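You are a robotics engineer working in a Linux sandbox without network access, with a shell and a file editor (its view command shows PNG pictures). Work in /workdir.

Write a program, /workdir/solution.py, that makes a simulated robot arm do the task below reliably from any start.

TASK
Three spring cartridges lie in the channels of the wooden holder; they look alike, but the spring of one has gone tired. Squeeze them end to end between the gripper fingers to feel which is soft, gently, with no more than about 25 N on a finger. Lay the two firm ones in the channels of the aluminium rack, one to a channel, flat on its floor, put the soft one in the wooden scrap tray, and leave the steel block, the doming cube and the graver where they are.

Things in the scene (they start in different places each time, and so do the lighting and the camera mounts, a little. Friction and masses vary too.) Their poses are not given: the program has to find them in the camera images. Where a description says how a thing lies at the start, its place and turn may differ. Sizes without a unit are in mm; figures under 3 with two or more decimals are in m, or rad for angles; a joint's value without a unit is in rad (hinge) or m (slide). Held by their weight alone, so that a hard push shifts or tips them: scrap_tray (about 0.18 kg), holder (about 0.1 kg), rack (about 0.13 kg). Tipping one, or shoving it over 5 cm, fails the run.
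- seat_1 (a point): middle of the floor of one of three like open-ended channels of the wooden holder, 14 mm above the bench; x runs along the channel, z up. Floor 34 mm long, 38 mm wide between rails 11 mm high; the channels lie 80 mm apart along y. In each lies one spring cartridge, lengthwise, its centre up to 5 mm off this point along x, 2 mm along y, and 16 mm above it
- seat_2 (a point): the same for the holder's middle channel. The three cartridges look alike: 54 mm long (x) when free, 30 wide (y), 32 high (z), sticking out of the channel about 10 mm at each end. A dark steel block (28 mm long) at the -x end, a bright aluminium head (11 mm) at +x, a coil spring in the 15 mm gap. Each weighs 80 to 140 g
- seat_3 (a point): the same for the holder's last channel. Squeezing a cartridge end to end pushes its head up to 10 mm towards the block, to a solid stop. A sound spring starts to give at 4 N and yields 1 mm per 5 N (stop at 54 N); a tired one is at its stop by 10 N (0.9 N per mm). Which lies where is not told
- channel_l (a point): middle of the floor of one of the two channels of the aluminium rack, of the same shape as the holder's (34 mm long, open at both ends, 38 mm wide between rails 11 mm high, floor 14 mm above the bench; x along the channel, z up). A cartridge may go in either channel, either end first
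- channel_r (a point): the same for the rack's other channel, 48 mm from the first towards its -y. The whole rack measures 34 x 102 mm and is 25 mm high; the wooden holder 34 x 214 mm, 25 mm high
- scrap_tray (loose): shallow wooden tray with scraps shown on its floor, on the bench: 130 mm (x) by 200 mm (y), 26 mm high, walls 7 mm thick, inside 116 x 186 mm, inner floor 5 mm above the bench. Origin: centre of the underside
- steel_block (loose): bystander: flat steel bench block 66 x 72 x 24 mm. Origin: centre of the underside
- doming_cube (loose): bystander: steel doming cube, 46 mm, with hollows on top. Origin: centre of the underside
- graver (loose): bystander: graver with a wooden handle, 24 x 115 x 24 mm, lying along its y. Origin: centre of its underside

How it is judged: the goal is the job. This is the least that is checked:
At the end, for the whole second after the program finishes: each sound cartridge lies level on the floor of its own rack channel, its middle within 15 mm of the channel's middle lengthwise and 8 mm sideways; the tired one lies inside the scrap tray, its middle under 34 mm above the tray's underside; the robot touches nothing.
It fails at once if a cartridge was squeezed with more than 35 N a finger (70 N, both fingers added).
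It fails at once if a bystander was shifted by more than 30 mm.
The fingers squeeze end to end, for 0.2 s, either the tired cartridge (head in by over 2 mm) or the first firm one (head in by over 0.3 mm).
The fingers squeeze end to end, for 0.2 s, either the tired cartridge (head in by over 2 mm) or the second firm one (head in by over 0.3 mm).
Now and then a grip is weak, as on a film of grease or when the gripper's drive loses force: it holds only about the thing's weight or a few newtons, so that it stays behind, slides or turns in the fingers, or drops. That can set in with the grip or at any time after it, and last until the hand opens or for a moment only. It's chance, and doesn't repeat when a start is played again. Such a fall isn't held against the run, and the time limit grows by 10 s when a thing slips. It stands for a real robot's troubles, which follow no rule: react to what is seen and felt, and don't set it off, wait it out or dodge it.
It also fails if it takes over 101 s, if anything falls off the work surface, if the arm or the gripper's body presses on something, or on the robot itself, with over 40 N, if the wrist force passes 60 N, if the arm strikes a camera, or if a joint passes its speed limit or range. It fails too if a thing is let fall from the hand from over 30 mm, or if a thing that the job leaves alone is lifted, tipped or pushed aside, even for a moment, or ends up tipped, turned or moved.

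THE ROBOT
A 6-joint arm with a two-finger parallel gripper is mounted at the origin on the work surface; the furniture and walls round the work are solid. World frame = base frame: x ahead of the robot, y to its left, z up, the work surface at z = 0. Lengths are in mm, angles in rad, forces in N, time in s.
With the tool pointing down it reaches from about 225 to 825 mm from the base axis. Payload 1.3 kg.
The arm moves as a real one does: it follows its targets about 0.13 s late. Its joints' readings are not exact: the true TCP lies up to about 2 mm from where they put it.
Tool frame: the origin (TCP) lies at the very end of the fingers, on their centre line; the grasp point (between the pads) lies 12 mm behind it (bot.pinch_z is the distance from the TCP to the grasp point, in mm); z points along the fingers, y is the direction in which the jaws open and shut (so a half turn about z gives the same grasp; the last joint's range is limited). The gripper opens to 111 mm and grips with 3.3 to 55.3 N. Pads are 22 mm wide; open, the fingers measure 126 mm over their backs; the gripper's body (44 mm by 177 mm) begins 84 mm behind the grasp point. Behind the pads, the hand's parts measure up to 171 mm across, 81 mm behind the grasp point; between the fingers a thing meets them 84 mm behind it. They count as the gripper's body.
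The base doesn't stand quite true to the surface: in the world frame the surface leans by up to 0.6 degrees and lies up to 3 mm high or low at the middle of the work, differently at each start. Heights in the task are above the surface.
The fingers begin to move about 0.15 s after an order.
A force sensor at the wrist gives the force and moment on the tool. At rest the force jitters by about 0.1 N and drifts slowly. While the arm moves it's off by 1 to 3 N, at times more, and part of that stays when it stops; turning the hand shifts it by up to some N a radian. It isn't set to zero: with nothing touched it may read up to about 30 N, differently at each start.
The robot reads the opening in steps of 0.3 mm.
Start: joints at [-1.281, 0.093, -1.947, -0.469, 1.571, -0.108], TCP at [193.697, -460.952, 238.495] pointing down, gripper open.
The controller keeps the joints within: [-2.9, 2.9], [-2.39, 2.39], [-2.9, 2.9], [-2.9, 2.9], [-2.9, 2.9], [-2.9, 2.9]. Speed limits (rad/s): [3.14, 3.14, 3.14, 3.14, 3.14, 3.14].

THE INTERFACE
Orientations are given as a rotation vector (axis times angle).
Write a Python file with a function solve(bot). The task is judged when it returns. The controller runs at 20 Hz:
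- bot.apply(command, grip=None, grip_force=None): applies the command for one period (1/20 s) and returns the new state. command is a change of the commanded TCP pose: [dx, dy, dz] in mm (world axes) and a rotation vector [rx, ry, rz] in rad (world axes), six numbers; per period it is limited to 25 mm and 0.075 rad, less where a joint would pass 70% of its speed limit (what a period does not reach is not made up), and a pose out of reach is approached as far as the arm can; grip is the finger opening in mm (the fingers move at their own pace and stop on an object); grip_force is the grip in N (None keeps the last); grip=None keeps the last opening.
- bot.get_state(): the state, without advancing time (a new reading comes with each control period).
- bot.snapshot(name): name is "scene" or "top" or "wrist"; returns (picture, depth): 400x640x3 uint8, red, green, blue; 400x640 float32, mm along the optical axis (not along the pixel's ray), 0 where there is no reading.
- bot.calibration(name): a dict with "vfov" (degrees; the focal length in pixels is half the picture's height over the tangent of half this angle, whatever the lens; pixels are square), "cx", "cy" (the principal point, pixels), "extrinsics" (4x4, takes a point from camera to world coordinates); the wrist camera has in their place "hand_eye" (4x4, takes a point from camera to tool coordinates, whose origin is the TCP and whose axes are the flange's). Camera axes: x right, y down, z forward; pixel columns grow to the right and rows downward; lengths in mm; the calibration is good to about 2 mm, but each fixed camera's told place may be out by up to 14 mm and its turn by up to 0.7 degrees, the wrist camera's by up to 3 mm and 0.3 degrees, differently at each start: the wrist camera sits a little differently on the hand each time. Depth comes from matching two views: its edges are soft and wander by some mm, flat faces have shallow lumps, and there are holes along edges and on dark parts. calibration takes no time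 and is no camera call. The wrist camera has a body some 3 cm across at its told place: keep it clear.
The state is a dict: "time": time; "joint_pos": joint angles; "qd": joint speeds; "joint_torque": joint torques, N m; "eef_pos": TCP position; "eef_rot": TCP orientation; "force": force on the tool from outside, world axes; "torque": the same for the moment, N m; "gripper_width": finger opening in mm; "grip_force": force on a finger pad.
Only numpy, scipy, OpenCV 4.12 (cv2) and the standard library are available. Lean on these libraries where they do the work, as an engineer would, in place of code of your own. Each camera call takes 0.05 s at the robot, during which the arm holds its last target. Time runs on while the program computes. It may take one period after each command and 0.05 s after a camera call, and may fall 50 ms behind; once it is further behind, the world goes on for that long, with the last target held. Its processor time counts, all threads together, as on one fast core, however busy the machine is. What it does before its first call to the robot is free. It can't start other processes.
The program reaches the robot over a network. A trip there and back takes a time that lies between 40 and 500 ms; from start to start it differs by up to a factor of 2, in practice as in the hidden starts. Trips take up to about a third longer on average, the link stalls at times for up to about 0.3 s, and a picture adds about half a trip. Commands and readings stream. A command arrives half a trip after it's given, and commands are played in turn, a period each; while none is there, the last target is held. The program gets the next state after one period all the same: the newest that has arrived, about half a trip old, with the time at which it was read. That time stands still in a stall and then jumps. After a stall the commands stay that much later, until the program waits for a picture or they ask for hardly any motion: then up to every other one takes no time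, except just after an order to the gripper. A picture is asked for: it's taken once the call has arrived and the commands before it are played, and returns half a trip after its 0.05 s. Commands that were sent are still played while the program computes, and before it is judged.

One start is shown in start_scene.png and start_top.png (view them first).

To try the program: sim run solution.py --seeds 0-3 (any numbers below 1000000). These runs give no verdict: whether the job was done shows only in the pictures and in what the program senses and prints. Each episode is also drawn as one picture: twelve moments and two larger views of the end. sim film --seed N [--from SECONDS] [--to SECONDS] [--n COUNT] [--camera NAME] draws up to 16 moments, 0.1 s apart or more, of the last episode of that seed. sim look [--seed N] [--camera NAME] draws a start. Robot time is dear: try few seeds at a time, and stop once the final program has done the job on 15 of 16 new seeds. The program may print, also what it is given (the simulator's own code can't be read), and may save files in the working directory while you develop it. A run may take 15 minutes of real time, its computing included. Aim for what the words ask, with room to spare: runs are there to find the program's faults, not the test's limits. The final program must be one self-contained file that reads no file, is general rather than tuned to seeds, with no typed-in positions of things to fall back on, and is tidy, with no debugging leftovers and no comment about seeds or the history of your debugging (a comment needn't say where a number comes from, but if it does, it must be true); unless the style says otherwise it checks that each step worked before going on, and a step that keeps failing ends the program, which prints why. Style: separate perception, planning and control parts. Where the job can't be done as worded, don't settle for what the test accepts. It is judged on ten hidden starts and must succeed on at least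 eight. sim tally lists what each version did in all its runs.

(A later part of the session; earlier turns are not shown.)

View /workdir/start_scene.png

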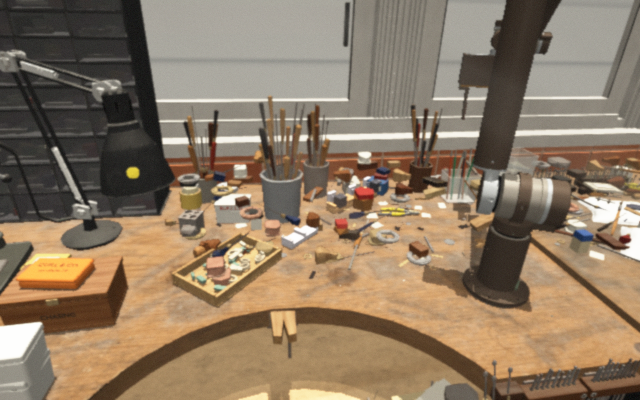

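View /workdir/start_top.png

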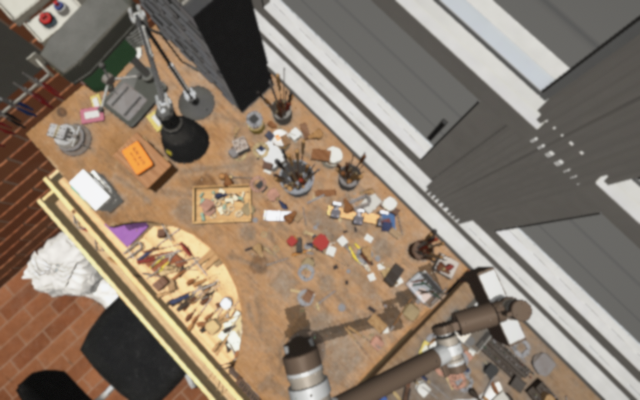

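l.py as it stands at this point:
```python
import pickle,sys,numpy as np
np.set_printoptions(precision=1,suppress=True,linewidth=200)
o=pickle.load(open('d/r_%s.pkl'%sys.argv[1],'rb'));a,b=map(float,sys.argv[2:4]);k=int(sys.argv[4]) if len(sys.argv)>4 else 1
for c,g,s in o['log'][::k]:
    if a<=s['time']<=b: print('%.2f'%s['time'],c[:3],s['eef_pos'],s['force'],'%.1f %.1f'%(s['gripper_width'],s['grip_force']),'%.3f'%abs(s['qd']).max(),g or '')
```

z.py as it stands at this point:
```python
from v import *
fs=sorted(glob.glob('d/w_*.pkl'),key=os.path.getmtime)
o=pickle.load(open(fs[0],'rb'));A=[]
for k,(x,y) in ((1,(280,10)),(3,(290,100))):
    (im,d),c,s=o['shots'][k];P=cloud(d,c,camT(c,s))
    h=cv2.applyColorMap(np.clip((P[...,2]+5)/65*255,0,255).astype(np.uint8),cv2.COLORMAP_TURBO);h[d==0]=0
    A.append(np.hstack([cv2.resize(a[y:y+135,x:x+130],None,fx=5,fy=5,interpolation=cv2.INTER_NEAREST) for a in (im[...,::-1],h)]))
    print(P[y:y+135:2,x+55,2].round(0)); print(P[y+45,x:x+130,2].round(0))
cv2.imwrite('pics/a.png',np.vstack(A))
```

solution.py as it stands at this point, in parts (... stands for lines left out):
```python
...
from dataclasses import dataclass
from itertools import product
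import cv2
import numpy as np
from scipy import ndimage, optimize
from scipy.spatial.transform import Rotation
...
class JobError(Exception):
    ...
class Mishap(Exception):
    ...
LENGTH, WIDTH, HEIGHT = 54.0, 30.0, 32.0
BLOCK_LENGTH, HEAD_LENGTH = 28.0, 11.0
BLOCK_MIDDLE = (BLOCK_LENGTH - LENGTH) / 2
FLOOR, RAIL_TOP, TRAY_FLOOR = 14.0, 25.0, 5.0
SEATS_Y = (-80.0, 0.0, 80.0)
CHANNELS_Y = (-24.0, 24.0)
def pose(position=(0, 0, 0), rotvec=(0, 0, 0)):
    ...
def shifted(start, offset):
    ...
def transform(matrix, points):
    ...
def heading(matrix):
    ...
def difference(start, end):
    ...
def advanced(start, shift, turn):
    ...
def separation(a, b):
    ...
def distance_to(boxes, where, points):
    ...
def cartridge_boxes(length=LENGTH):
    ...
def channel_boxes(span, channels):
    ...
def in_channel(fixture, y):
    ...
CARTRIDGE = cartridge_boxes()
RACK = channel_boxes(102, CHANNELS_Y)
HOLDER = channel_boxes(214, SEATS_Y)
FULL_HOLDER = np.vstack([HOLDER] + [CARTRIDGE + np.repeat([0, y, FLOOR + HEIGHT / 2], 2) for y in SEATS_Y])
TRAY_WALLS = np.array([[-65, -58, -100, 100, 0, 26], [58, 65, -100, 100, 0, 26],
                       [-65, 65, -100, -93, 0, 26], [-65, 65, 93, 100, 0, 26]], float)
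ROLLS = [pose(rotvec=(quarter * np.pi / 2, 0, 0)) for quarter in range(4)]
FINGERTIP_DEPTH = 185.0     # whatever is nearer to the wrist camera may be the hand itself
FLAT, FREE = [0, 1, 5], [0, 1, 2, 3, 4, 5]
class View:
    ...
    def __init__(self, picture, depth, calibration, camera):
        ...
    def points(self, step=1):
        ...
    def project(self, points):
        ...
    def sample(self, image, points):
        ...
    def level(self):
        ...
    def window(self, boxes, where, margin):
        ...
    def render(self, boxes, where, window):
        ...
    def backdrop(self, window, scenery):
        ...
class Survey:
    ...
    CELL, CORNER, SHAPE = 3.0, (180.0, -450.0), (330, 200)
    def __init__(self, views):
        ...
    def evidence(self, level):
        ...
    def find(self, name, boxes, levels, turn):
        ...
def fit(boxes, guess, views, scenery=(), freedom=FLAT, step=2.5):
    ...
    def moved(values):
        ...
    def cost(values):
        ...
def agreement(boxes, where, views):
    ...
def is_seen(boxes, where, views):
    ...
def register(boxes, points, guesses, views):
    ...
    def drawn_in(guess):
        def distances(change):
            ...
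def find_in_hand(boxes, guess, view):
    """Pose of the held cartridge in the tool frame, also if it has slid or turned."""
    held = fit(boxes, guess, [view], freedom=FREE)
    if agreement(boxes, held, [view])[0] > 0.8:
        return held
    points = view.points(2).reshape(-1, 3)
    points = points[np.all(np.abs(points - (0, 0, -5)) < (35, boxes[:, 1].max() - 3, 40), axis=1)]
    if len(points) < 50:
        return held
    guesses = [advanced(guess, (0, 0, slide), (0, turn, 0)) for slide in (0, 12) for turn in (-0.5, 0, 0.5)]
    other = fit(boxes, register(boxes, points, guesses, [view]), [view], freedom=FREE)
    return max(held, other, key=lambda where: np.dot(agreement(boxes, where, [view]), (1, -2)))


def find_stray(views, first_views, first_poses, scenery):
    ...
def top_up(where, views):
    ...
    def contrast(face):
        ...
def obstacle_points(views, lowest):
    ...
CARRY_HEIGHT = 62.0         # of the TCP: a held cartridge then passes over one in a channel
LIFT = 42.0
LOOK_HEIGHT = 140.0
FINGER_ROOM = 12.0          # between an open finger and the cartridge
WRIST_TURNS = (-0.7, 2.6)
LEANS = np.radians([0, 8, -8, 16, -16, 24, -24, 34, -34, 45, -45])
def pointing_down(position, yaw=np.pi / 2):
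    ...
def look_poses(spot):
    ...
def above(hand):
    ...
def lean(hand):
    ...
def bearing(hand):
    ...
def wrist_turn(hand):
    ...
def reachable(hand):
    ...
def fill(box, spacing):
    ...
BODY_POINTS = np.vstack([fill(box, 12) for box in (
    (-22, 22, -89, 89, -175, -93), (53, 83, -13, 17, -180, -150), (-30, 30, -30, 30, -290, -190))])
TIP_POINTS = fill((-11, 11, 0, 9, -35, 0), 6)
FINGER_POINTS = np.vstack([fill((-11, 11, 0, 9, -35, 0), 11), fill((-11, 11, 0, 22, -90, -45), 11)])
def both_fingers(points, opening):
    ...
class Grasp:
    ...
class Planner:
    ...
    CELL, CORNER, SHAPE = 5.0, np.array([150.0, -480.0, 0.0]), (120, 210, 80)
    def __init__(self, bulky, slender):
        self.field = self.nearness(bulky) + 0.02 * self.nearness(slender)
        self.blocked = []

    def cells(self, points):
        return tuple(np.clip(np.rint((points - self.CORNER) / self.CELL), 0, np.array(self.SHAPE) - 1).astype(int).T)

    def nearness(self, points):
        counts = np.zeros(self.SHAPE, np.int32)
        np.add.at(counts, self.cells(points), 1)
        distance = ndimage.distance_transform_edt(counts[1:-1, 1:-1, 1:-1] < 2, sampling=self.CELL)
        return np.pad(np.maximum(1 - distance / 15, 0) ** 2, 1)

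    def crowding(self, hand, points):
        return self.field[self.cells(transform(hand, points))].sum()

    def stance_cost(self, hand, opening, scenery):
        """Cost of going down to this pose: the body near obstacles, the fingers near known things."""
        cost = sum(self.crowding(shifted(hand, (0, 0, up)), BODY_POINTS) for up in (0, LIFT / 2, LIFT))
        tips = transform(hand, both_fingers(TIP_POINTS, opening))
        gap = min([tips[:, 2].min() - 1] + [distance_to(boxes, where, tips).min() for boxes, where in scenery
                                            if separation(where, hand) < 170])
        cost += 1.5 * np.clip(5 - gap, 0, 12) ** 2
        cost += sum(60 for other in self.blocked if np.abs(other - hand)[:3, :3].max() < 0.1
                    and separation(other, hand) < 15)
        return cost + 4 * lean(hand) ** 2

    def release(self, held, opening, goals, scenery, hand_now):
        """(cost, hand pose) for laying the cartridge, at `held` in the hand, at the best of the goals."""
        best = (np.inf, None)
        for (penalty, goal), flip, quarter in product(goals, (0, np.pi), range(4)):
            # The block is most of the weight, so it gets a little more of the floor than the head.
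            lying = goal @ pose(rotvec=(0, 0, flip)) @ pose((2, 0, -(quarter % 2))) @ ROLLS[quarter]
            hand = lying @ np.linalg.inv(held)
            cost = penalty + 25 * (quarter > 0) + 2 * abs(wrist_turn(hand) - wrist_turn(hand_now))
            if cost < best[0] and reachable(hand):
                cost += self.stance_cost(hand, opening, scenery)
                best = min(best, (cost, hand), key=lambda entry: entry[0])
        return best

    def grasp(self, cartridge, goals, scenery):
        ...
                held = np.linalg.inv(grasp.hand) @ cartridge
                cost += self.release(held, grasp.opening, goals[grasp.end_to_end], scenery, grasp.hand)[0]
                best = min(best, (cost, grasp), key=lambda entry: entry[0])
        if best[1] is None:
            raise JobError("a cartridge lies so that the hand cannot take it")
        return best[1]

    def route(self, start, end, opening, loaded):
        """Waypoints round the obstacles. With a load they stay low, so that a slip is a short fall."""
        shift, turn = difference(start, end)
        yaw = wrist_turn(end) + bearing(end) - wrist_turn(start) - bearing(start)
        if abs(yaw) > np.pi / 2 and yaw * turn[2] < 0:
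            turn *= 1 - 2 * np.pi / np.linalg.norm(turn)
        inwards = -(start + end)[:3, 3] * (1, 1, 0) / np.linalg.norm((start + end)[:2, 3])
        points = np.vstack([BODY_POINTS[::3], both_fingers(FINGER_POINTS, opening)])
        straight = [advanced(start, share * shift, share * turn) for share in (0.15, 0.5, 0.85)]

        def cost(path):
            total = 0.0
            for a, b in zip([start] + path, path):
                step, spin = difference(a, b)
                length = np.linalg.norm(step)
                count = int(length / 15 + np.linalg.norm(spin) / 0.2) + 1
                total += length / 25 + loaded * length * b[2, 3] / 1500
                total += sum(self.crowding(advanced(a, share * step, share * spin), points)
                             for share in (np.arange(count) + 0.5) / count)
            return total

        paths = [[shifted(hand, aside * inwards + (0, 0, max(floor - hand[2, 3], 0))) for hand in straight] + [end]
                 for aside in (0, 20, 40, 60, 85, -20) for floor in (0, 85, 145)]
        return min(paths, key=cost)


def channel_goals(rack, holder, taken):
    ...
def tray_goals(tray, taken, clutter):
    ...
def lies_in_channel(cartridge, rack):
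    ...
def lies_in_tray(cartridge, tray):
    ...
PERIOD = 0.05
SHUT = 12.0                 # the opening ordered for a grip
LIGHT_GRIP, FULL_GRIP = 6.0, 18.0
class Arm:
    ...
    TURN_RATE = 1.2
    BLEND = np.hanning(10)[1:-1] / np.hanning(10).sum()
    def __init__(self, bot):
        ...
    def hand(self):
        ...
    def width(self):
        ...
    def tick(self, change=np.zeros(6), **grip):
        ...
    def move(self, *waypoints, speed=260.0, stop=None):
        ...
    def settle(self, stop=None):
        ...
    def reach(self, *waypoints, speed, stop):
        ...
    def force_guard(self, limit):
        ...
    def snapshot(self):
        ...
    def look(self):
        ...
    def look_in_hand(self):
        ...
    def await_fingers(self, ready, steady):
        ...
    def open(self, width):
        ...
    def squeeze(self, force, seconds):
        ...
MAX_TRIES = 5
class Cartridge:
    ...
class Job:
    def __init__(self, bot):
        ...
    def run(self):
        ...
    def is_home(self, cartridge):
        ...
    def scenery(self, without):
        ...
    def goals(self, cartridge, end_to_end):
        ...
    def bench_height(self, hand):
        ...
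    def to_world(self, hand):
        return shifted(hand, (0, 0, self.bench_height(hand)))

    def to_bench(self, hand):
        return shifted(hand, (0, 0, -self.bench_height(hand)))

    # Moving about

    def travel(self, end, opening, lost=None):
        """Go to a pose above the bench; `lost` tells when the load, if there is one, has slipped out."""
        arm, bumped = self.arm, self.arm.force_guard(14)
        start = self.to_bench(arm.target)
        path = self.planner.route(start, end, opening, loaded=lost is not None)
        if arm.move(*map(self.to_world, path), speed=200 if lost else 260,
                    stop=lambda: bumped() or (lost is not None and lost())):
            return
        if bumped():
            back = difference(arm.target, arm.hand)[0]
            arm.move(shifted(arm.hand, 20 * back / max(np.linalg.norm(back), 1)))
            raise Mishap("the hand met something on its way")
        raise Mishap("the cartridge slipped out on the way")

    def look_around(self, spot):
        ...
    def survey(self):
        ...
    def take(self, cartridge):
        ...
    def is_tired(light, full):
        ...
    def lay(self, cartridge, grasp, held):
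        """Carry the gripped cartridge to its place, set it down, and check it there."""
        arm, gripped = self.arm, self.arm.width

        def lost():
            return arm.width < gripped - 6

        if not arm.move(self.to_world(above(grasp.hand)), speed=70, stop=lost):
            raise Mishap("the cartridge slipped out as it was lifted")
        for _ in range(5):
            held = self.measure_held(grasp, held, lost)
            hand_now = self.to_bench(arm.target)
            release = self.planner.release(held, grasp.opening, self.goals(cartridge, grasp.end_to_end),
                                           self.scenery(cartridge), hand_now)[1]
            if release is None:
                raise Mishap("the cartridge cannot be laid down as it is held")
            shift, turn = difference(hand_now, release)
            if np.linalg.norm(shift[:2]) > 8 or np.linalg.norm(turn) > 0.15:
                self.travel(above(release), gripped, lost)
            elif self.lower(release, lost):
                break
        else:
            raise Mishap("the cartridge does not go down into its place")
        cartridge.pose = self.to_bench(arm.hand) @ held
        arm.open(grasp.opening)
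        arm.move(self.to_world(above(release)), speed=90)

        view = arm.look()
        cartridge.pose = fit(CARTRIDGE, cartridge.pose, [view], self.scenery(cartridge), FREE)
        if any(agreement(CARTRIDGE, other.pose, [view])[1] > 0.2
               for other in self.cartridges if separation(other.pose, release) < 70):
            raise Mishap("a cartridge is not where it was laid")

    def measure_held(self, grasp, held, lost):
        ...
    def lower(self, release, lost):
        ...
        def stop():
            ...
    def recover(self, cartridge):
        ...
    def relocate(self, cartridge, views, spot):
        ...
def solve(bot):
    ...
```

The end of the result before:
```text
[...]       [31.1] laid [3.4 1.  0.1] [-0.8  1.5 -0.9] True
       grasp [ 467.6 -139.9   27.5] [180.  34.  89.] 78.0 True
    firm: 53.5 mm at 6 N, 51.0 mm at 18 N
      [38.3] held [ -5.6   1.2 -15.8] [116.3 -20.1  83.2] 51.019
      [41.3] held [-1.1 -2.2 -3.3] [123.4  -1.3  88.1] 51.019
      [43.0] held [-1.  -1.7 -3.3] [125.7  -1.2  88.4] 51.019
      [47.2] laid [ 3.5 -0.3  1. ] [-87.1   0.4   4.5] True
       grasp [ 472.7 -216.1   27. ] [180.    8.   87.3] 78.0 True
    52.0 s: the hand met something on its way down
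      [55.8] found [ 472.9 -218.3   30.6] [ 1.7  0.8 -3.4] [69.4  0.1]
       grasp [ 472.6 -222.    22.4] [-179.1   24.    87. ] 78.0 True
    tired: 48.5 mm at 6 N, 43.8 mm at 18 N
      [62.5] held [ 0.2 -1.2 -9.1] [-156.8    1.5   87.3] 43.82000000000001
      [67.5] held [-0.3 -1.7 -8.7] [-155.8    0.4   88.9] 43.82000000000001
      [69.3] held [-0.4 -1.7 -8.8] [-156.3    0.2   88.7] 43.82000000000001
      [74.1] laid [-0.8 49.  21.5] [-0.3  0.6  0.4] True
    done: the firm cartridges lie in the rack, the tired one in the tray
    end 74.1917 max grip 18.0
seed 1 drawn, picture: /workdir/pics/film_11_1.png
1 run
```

```bash
cd /workdir; python3 l.py 96679 50.2 52.2 2; cat > t3.py <<'E'
from solution import *
import pickle,time,sys
np.set_printoptions(precision=1,suppress=True,linewidth=200)
def views(tag):
    o=pickle.load(open('d/r_%s.pkl'%tag,'rb'))
    return o,[View(im,d,c,pose(s['eef_pos'],s['eef_rot'])@c['hand_eye']).level() for (im,d),c,s in o['shots'][:8]]
if __name__=='__main__':
  o,V=views('96679');t=time.process_time()
  B,S=obstacle_points(V[:4],52);pl=Planner(B,S);print(time.process_time()-t)
  A=[]
  for z0,z1 in ((52,95),(95,130),(130,180),(180,300)):
    x=np.full((500,1800,3),255,np.uint8)
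    for P,col in ((S,(0,200,0)),(B,(0,0,200))):
        k=(P[:,2]>z0)&(P[:,2]<z1);r=((650-P[k,0])*2).astype(int);q=((450-P[k,1])*2).astype(int);j=(r>=0)&(r<500)&(q>=0)&(q<1800)
        x[r[j],q[j]]=col
    for X in range(400,650,50): cv2.line(x,(0,(650-X)*2),(1800,(650-X)*2),(255,200,160));cv2.putText(x,str(X),(0,(650-X)*2),0,.6,(0,0,0))
    for Y in range(-400,450,50): cv2.line(x,((450-Y)*2,0),((450-Y)*2,1000),(255,200,160));cv2.putText(x,str(Y),((450-Y)*2,15),0,.6,(0,0,0))
    cv2.putText(x,'%d-%d'%(z0,z1),(100,300),0,1,(0,0,255));A.append(x)
  cv2.imwrite('pics/a.png',np.vstack(A))
  for y in (-56,-138,-218):
    print(y,[(a,round(pl.stance_cost(pointing_down((472,y,30))@pose(rotvec=(0,np.radians(a),0))@pose((0,0,9)),78,[]))) for a in (-34,-16,-8,0,8,16,24,34,45)])
E
OMP_NUM_THREADS=1 python3 t3.py
```

View /workdir/pics/a.png

```text
50.26 [0. 0. 0.] [ 472.1 -217.    70.6] [ 0.6 -4.5 -2.1] 77.9 0.0 0.029 
50.36 [0. 0. 0.] [ 472.3 -217.    69.7] [ 0.3 -4.8 -2. ] 77.9 0.0 0.018 
50.48 [0. 0. 0.] [ 472.4 -217.    69.1] [ 0.5 -4.5 -1.9] 77.9 0.0 0.009 
50.57 [-0.   0.  -0.2] [ 472.5 -216.9   68.9] [ 0.3 -4.5 -1.8] 77.9 0.0 0.004 
50.67 [-0.  0. -1.] [ 472.5 -216.9   68.7] [ 0.6 -4.4 -2. ] 77.9 0.0 0.003 
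50.77 [-0.   0.  -1.7] [ 472.5 -217.    68.6] [ 0.5 -4.7 -1.9] 77.9 0.0 0.011 
50.88 [-0.   0.  -1.9] [ 472.8 -217.2   68.1] [ 0.7 -4.4 -1.8] 77.9 0.0 0.045 
50.98 [-0.   0.  -1.9] [ 473.5 -217.4   66.3] [ 0.  -4.2 -1.6] 77.9 0.0 0.089 
51.08 [-0.   0.  -1.9] [ 474.3 -217.8   63.8] [ 0.4 -4.5 -2.1] 77.9 0.0 0.112 
51.17 [-0.   0.  -1.9] [ 475.4 -217.8   60.8] [ 0.4 -4.1 -2. ] 77.9 0.0 0.135 
51.27 [-0.   0.  -1.9] [ 474.8 -217.3   56.4] [ 0.2 -3.3 -2.9] 77.9 0.0 0.116 
51.38 [-0.   0.  -1.9] [ 476.1 -217.4   54.5] [-3.3 -2.1  4.7] 77.9 0.0 0.179 
51.47 [-0.   0.   0.7] [ 478.1 -217.6   53.8] [-7.7 -0.8 10.2] 77.9 0.0 0.194 
51.58 [-0.   0.   2.8] [ 481.6 -217.8   53. ] [-8.8 -1.1 12.7] 77.9 0.0 0.139 
51.67 [-0.   0.   4.7] [ 483.1 -217.6   52.7] [-8.2 -1.  14.1] 77.9 0.0 0.010 
51.76 [-0.  0.  4.] [ 483.4 -216.9   52.6] [-6.7 -1.  13.6] 77.9 0.0 0.161 
51.88 [-0.   0.   1.6] [ 480.  -212.8   52.6] [-0.3 -3.1  7.6] 77.9 0.0 0.527 
51.97 [-0.   0.   0.1] [ 474.3 -210.7   53.2] [-0.7 -3.6 -1.8] 77.9 0.0 0.365 
52.08 [0. 0. 0.] [ 471.2 -210.9   57.9] [-0.4 -4.8 -3.4] 77.9 0.0 0.154 
52.16 [0. 0. 0.] [ 472.2 -212.    62.8] [ 0.7 -4.7 -2.2] 77.9 0.0 0.084 
0.903112551
-56 [(-34, 47), (-16, 28), (-8, 13), (0, 2), (8, 24), (16, 40), (24, 43), (34, 58), (45, 91)]
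-138 [(-34, 11), (-16, 44), (-8, 48), (0, 24), (8, 30), (16, 23), (24, 19), (34, 50), (45, 138)]
-218 [(-34, 39), (-16, 27), (-8, 28), (0, 54), (8, 91), (16, 152), (24, 195), (34, 220), (45, 238)]
```

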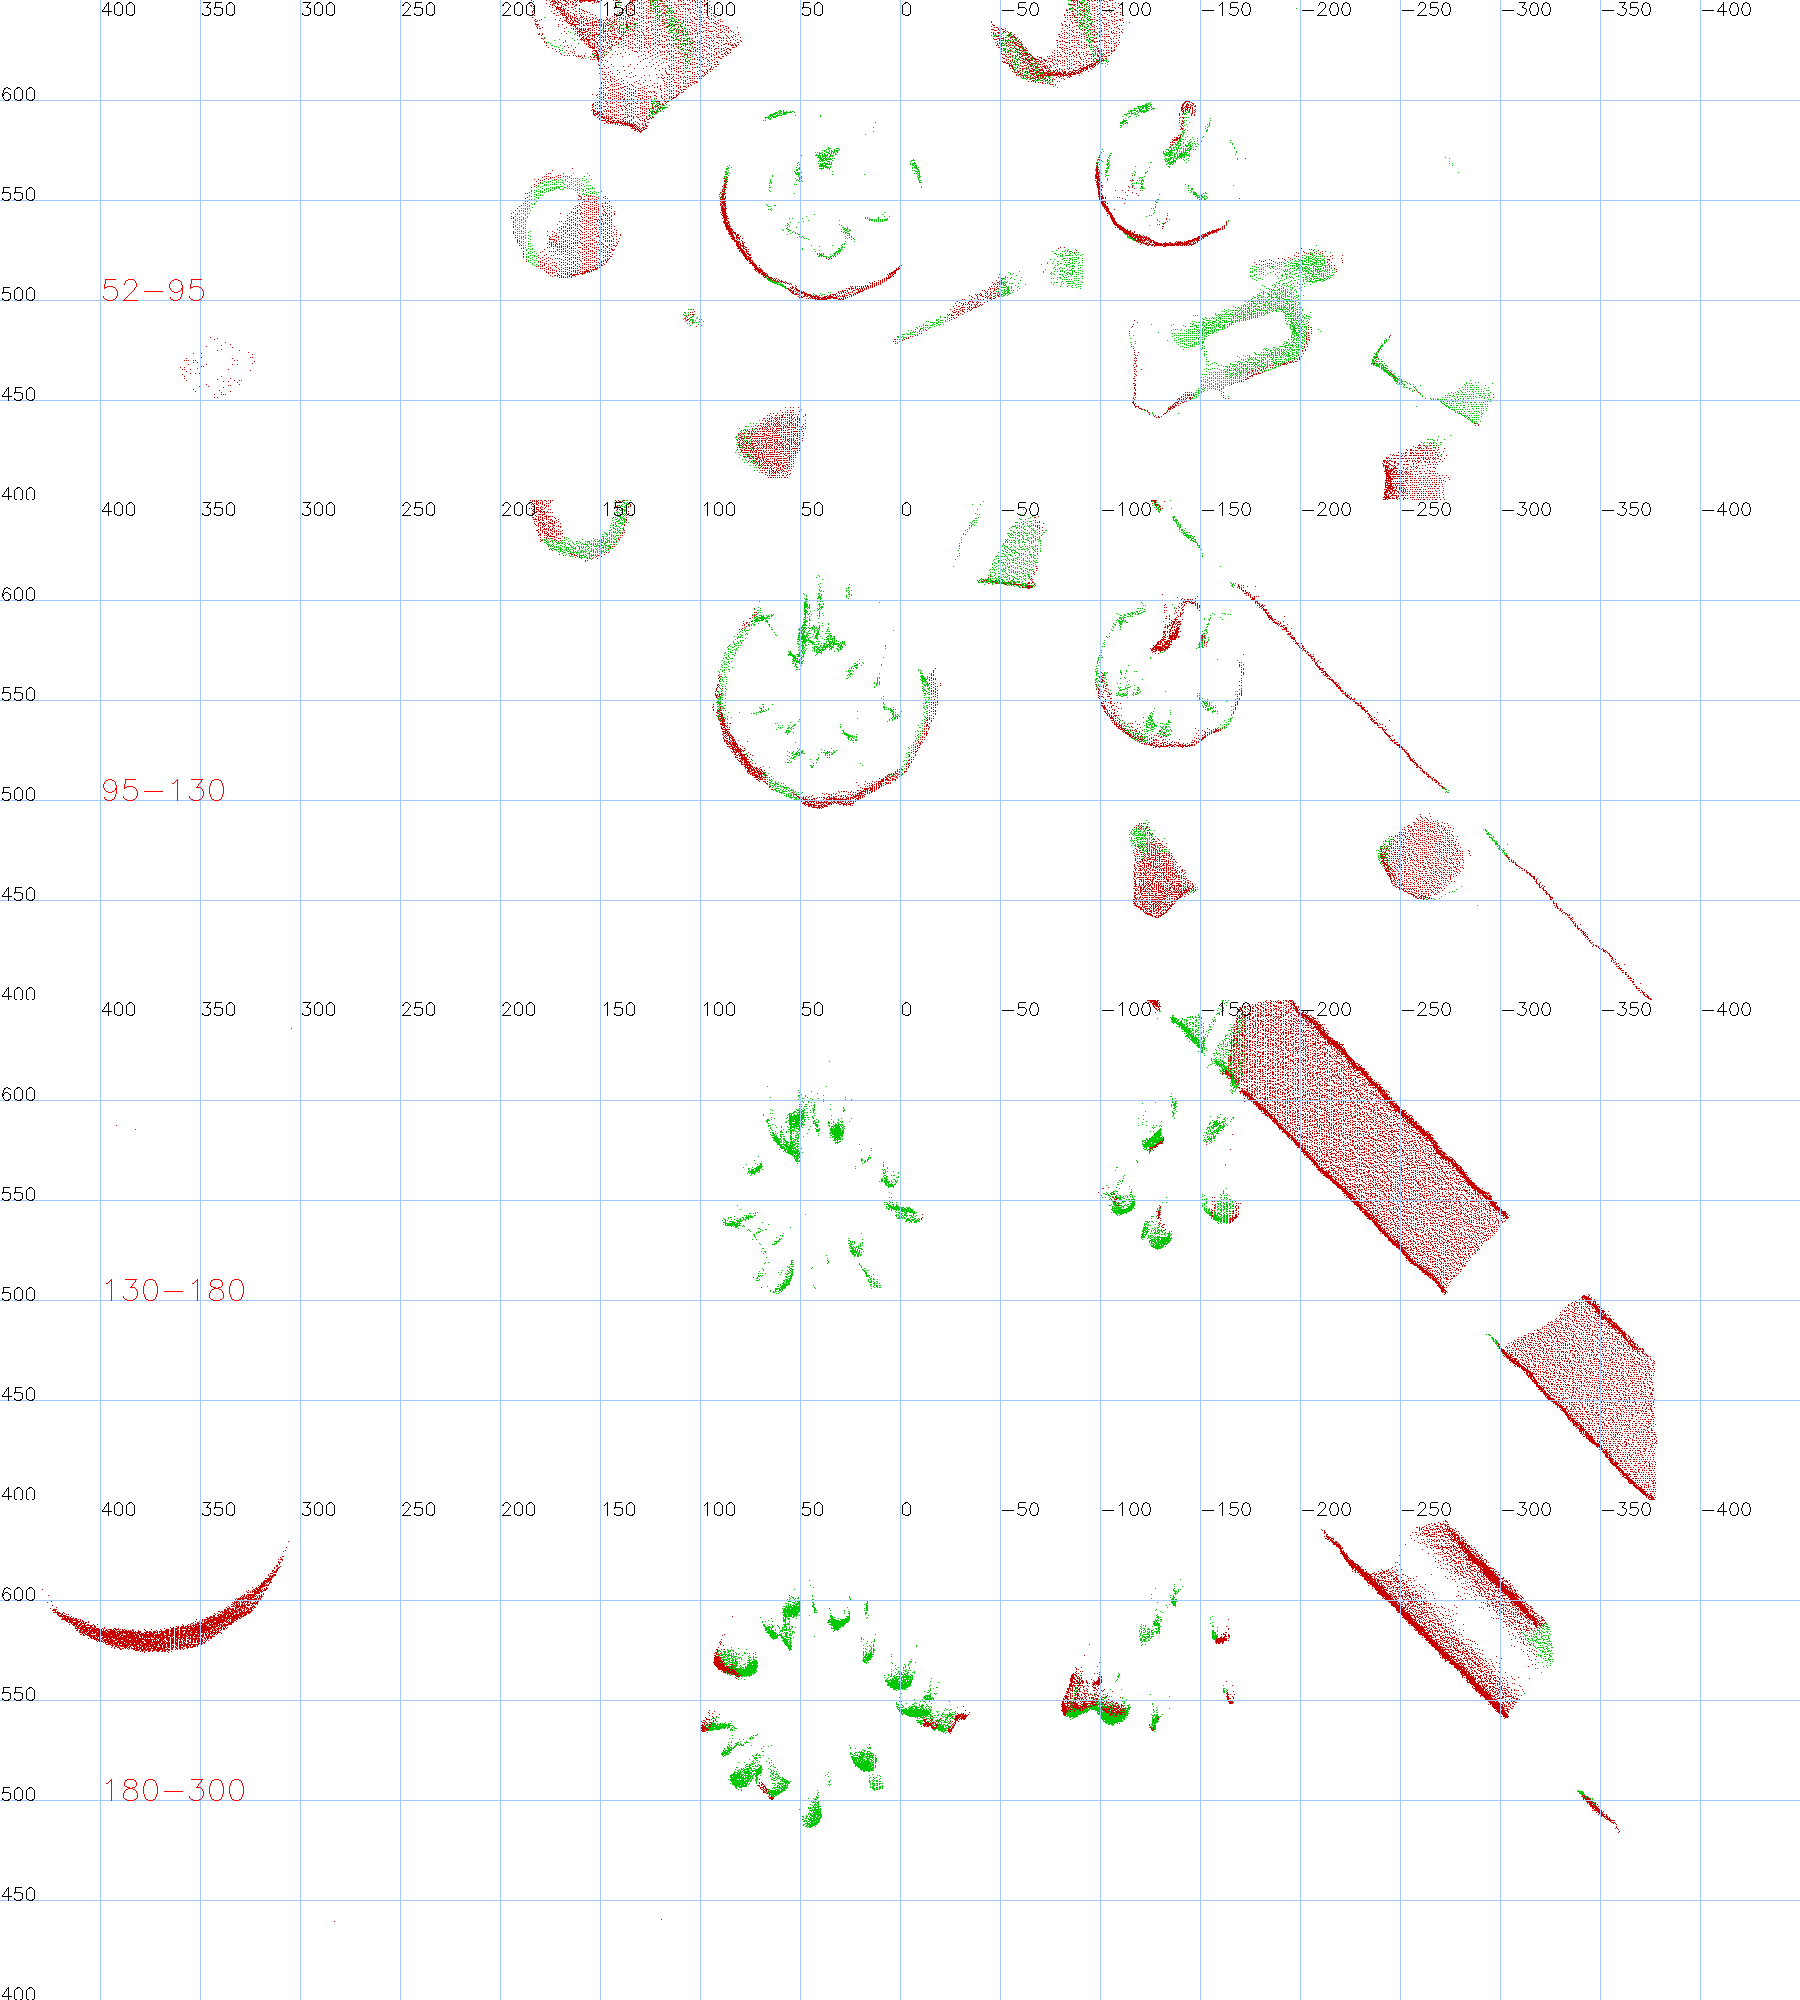

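```bash
cd /workdir; cat > ed1.py <<'E'
s=open('solution.py').read()
def rep(a,b):
    global s
    assert s.count(a)==1,(s.count(a),a); s=s.replace(a,b)
rep('''        self.field = self.nearness(bulky) + 0.02 * self.nearness(slender)
        self.blocked = []
''','''        """The larger an obstacle, the more it counts: clutter cannot always be avoided, furniture must."""
        weights = np.float32(0.02) * self.occupied(slender)
        labels = ndimage.label(self.occupied(bulky), np.ones((3, 3, 3)))[0]
        for label, box in enumerate(ndimage.find_objects(labels), 1):
            extent = self.CELL * max(side.stop - side.start for side in box[:2])
            weights[box][labels[box] == label] = np.interp(extent, (45, 75, 105), (0.05, 0.3, 8))
        self.field = ndimage.gaussian_filter(ndimage.maximum_filter(weights, 3), 1.0, truncate=2)
        self.blocked = []
''')
rep('''    def nearness(self, points):
        counts = np.zeros(self.SHAPE, np.int32)
        np.add.at(counts, self.cells(points), 1)
        distance = ndimage.distance_transform_edt(counts[1:-1, 1:-1, 1:-1] < 2, sampling=self.CELL)
        return np.pad(np.maximum(1 - distance / 15, 0) ** 2, 1)
''','''    def occupied(self, points):
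        counts = np.zeros(self.SHAPE, np.int32)
        np.add.at(counts, self.cells(points), 1)
        return np.pad(counts[1:-1, 1:-1, 1:-1] >= 2, 1)
''')
rep("return cost + 4 * lean(hand) ** 2","return cost + 10 * lean(hand)")
rep('''            if cost < best[0] and reachable(hand):
''','''            cost += separation(hand, hand_now) / 50
            if cost < best[0] and reachable(hand):
''')
rep('''    def route(self, start, end, opening, loaded):
        """Waypoints round the obstacles. With a load they stay low, so that a slip is a short fall."""''',
'''    def route(self, start, end, opening, beneath=()):
        """Waypoints round the obstacles.

        With a load, `beneath` holds the things it should not fall on: the route then keeps beside
        them, and low.
        """''')
rep('''                count = int(length / 15 + np.linalg.norm(spin) / 0.2) + 1
                total += length / 25 + loaded * length * b[2, 3] / 1500
                total += sum(self.crowding(advanced(a, share * step, share * spin), points)
                             for share in (np.arange(count) + 0.5) / count)
''','''                count = int(length / 15 + np.linalg.norm(spin) / 0.2) + 1
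                hands = [advanced(a, share * step, share * spin) for share in (np.arange(count) + 0.5) / count]
                total += length / 25 + sum(self.crowding(hand, points) for hand in hands)
                if beneath:
                    track = np.array([(*hand[:2, 3], 20) for hand in hands])
                    total += length * b[2, 3] / 1000
                    total += 0.5 * sum(np.sum(distance_to(boxes, where, track) < 25) for boxes, where in beneath)
''')
rep('''    def travel(self, end, opening, lost=None):
        """Go to a pose above the bench; `lost` tells when the load, if there is one, has slipped out."""
        arm, bumped = self.arm, self.arm.force_guard(14)
        start = self.to_bench(arm.target)
        path = self.planner.route(start, end, opening, loaded=lost is not None)
        if arm.move(*map(self.to_world, path), speed=200 if lost else 260,
                    stop=lambda: bumped() or (lost is not None and lost())):
''','''    def travel(self, end, opening, load=None, lost=lambda: False):
        """Go to a pose above the bench; `lost` tells when the load, if there is one, has slipped out."""
        arm, bumped = self.arm, self.arm.force_guard(14)
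        path = self.planner.route(self.to_bench(arm.target), end, opening, self.scenery(load) if load else ())
        if arm.move(*map(self.to_world, path), speed=200 if load else 260, stop=lambda: bumped() or lost()):
''')
rep('''        for _ in range(5):
            held = self.measure_held(grasp, held, lost)
            hand_now''','''        measured = False
        for _ in range(5):
            hand_now''')
rep('''            if np.linalg.norm(shift[:2]) > 8 or np.linalg.norm(turn) > 0.15:
                self.travel(above(release), gripped, lost)
            elif self.lower(release, lost):
                break
''','''            if not measured or np.linalg.norm(shift[:2]) > 8 or np.linalg.norm(turn) > 0.15:
                self.travel(above(release), gripped, cartridge, lost)
            elif self.lower(release, lost):
                break
            held, measured = self.measure_held(grasp, held, lost), True
''')
rep('''    other = fit(boxes, register(boxes, points, guesses, [view]), [view], freedom=FREE)
''','''    found = register(boxes, points, guesses, [view])
    found = min((found @ roll for roll in ROLLS), key=lambda where: np.linalg.norm(difference(guess, where)[1]))
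    other = fit(boxes, found, [view], freedom=FREE)
''')
open('solution.py','w').write(s)
E
python3 ed1.py; cat > t4.py <<'E'
from t3 import *
from scipy.spatial import cKDTree
for tag in ('96679',):
  o,V=views(tag);t=time.process_time()
  B,S=obstacle_points(V[:4],52);pl=Planner(B,S);print(time.process_time()-t)
  sill=cKDTree(B[(B[:,0]-B[:,1]>765)&(B[:,2]>108)&(B[:,1]<-160)&(B[:,0]>498)]); pot=cKDTree(np.vstack([B,S])[(lambda P:(np.hypot(P[:,0]-552,P[:,1]-35)<60)&(P[:,2]<130))(np.vstack([B,S]))])
  lamp=cKDTree(B[(B[:,1]>290)&(B[:,2]>150)])
  def clr(h,op):
      P=np.vstack([transform(shifted(h,(0,0,u)),np.vstack([BODY_POINTS,both_fingers(FINGER_POINTS,op)])) for u in (0,20,42)])
      return [round(k.query(P,distance_upper_bound=99)[0].min().clip(0,99)) for k in (sill,pot,lamp)]
  for hx,hy,yaw in ((425,-118,-14),(450,-140,0),(471,-138,0),(480,-120,10),(480,-165,10),(480,-165,-10),(460,-165,10),(440,-170,0)):
    H=pose((hx,hy,0),(0,0,np.radians(yaw)));R=pose((490,130,0),(0,0,.1));T=pose((515,365,0));sc=[(HOLDER,H),(RACK,R),(TRAY_WALLS,T)]
    for i,y in enumerate((80,0,-80)):
        c=in_channel(H,y);tk=[in_channel(R,24)] if i else []
        goals={True:channel_goals(R,H,tk),False:tray_goals(T,[],B)[:5]};t=time.process_time();sc2=sc+[(CARTRIDGE,k) for k in tk]
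        g=pl.grasp(c,goals,sc2);t1=time.process_time()-t;held=np.linalg.inv(g.hand)@c
        r=pl.release(held,78,goals[True],sc2,g.hand)[1];r2=pl.release(held,78,tray_goals(T,[],B),sc2,g.hand)[1];t=time.process_time()
        p=pl.route(above(g.hand),above(r),51,sc2);t2=time.process_time()-t
        q=pl.route(above(r),above(g.hand),78)
        print((hx,hy,yaw),y,'lean %.0f'%np.degrees(np.arcsin(-g.hand[1,2])),'z %.0f'%g.hand[2,3],g.opening,g.end_to_end,clr(g.hand,78),'rel %.0f'%np.degrees(np.arcsin(-r[1,2])),clr(r,78),'tray %.0f'%np.degrees(np.arcsin(-r2[1,2])),clr(r2,78),'via',p[1][[0,2],3],q[1][[0,2],3],'%.2f %.2f'%(t1,t2))
E
OMP_NUM_THREADS=1 python3 t4.py
```

```text
0.22325541900000012
(425, -118, -14) 80 lean -0 z 21 78.0 True [99, 24, 99] rel -0 [99, 44, 99] tray -0 [99, 99, 9] via [427.3  63. ] [427.3 145. ] 0.05 0.07
(425, -118, -14) 0 lean 16 z 21 78.0 True [89, 43, 99] rel 16 [99, 9, 99] tray 14 [99, 99, 22] via [374.5  85. ] [374.5  63.3] 0.14 0.06
(425, -118, -14) -80 lean 16 z 21 78.0 True [47, 99, 99] rel 16 [99, 9, 99] tray 14 [99, 99, 22] via [365.3  63.3] [365.3  85. ] 0.13 0.08
(450, -140, 0) 80 lean -0 z 21 78.0 True [99, 21, 99] rel -0 [99, 44, 99] tray -0 [99, 99, 9] via [430.  63.] [430. 145.] 0.04 0.08
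(450, -140, 0) 0 lean 16 z 21 78.0 True [69, 52, 99] rel 16 [99, 9, 99] tray 14 [99, 99, 22] via [412.4  85. ] [387.4  85. ] 0.12 0.08
(450, -140, 0) -80 lean 24 z 22 78.0 True [22, 89, 99] rel 24 [99, 8, 99] tray 21 [99, 99, 20] via [412.9  85. ] [388.1  85. ] 0.09 0.05
(471, -138, 0) 80 lean -0 z 21 78.0 True [97, 16, 99] rel -0 [99, 44, 99] tray -0 [99, 99, 9] via [420.6  63. ] [420.6 145. ] 0.03 0.06
(471, -138, 0) 0 lean 16 z 21 78.0 True [54, 34, 99] rel 16 [99, 9, 99] tray 14 [99, 99, 22] via [422.9  63.3] [397.9  85. ] 0.13 0.08
(471, -138, 0) -80 lean 34 z 23 78.0 True [18, 57, 99] rel 34 [99, 7, 96] tray 29 [99, 99, 27] via [398.6  85. ] [398.6  85. ] 0.10 0.07
(480, -120, 10) 80 lean -16 z 21 78.0 True [89, 8, 99] rel -16 [99, 17, 99] tray -14 [99, 99, 27] via [418.   63.3] [418. 145.] 0.10 0.07
(480, -120, 10) 0 lean 16 z 21 78.0 True [74, 35, 99] rel 16 [99, 9, 99] tray 14 [99, 99, 22] via [427.5  63.3] [402.5  85. ] 0.10 0.07
(480, -120, 10) -80 lean 24 z 22 78.0 True [18, 62, 99] rel 24 [99, 8, 99] tray 21 [99, 99, 20] via [410.1  85. ] [410.1 145. ] 0.10 0.07
(480, -165, 10) 80 lean -0 z 21 78.0 True [88, 30, 99] rel -0 [99, 44, 99] tray -0 [99, 99, 9] via [418.  63.] [418. 145.] 0.04 0.06
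(480, -165, 10) 0 lean 16 z 21 78.0 True [41, 59, 99] rel 16 [99, 9, 99] tray 14 [99, 99, 22] via [427.7  63.3] [402.7  85. ] 0.12 0.07
(480, -165, 10) -80 lean 44 z 28 78.0 True [13, 67, 99] rel 45 [99, 12, 75] tray 38 [99, 99, 37] via [410.3  85. ] [410.3 145. ] 0.08 0.08
(480, -165, -10) 80 lean -0 z 21 78.0 True [51, 43, 99] rel -0 [99, 44, 99] tray -0 [99, 99, 9] via [431.9  63. ] [406.9 145. ] 0.07 0.06
(480, -165, -10) 0 lean 16 z 27 78.0 True [21, 45, 99] rel 16 [99, 10, 99] tray 14 [99, 99, 21] via [427.3  69.1] [402.3 145. ] 0.09 0.07
(480, -165, -10) -80 lean 4 z 35 54.0 False [64, 99, 99] rel -2 [99, 11, 99] tray -11 [99, 99, 58] via [425.8  76.6] [425.8 145. ] 0.18 0.09
(460, -165, 10) 80 lean -0 z 21 78.0 True [99, 34, 99] rel -0 [99, 44, 99] tray -0 [99, 99, 9] via [428.  63.] [408. 145.] 0.05 0.07
(460, -165, 10) 0 lean 16 z 21 78.0 True [57, 73, 99] rel 16 [99, 9, 99] tray 14 [99, 99, 22] via [417.7  63.3] [392.7  85. ] 0.14 0.08
(460, -165, 10) -80 lean 33 z 28 78.0 True [15, 90, 99] rel 34 [99, 11, 93] tray 29 [99, 99, 27] via [400.3  85. ] [400.3 145. ] 0.09 0.08
(440, -170, 0) 80 lean -0 z 21 78.0 True [92, 52, 99] rel -0 [99, 44, 99] tray -0 [99, 99, 9] via [424.9  63. ] [424.9 145. ] 0.05 0.07
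(440, -170, 0) 0 lean 16 z 21 78.0 True [55, 76, 99] rel 16 [99, 9, 99] tray 14 [99, 99, 22] via [382.5  85. ] [382.5  85. ] 0.13 0.07
(440, -170, 0) -80 lean 34 z 23 78.0 True [18, 99, 99] rel 34 [99, 7, 96] tray 29 [99, 99, 27] via [408.2  85. ] [383.6 145. ] 0.10 0.05
```

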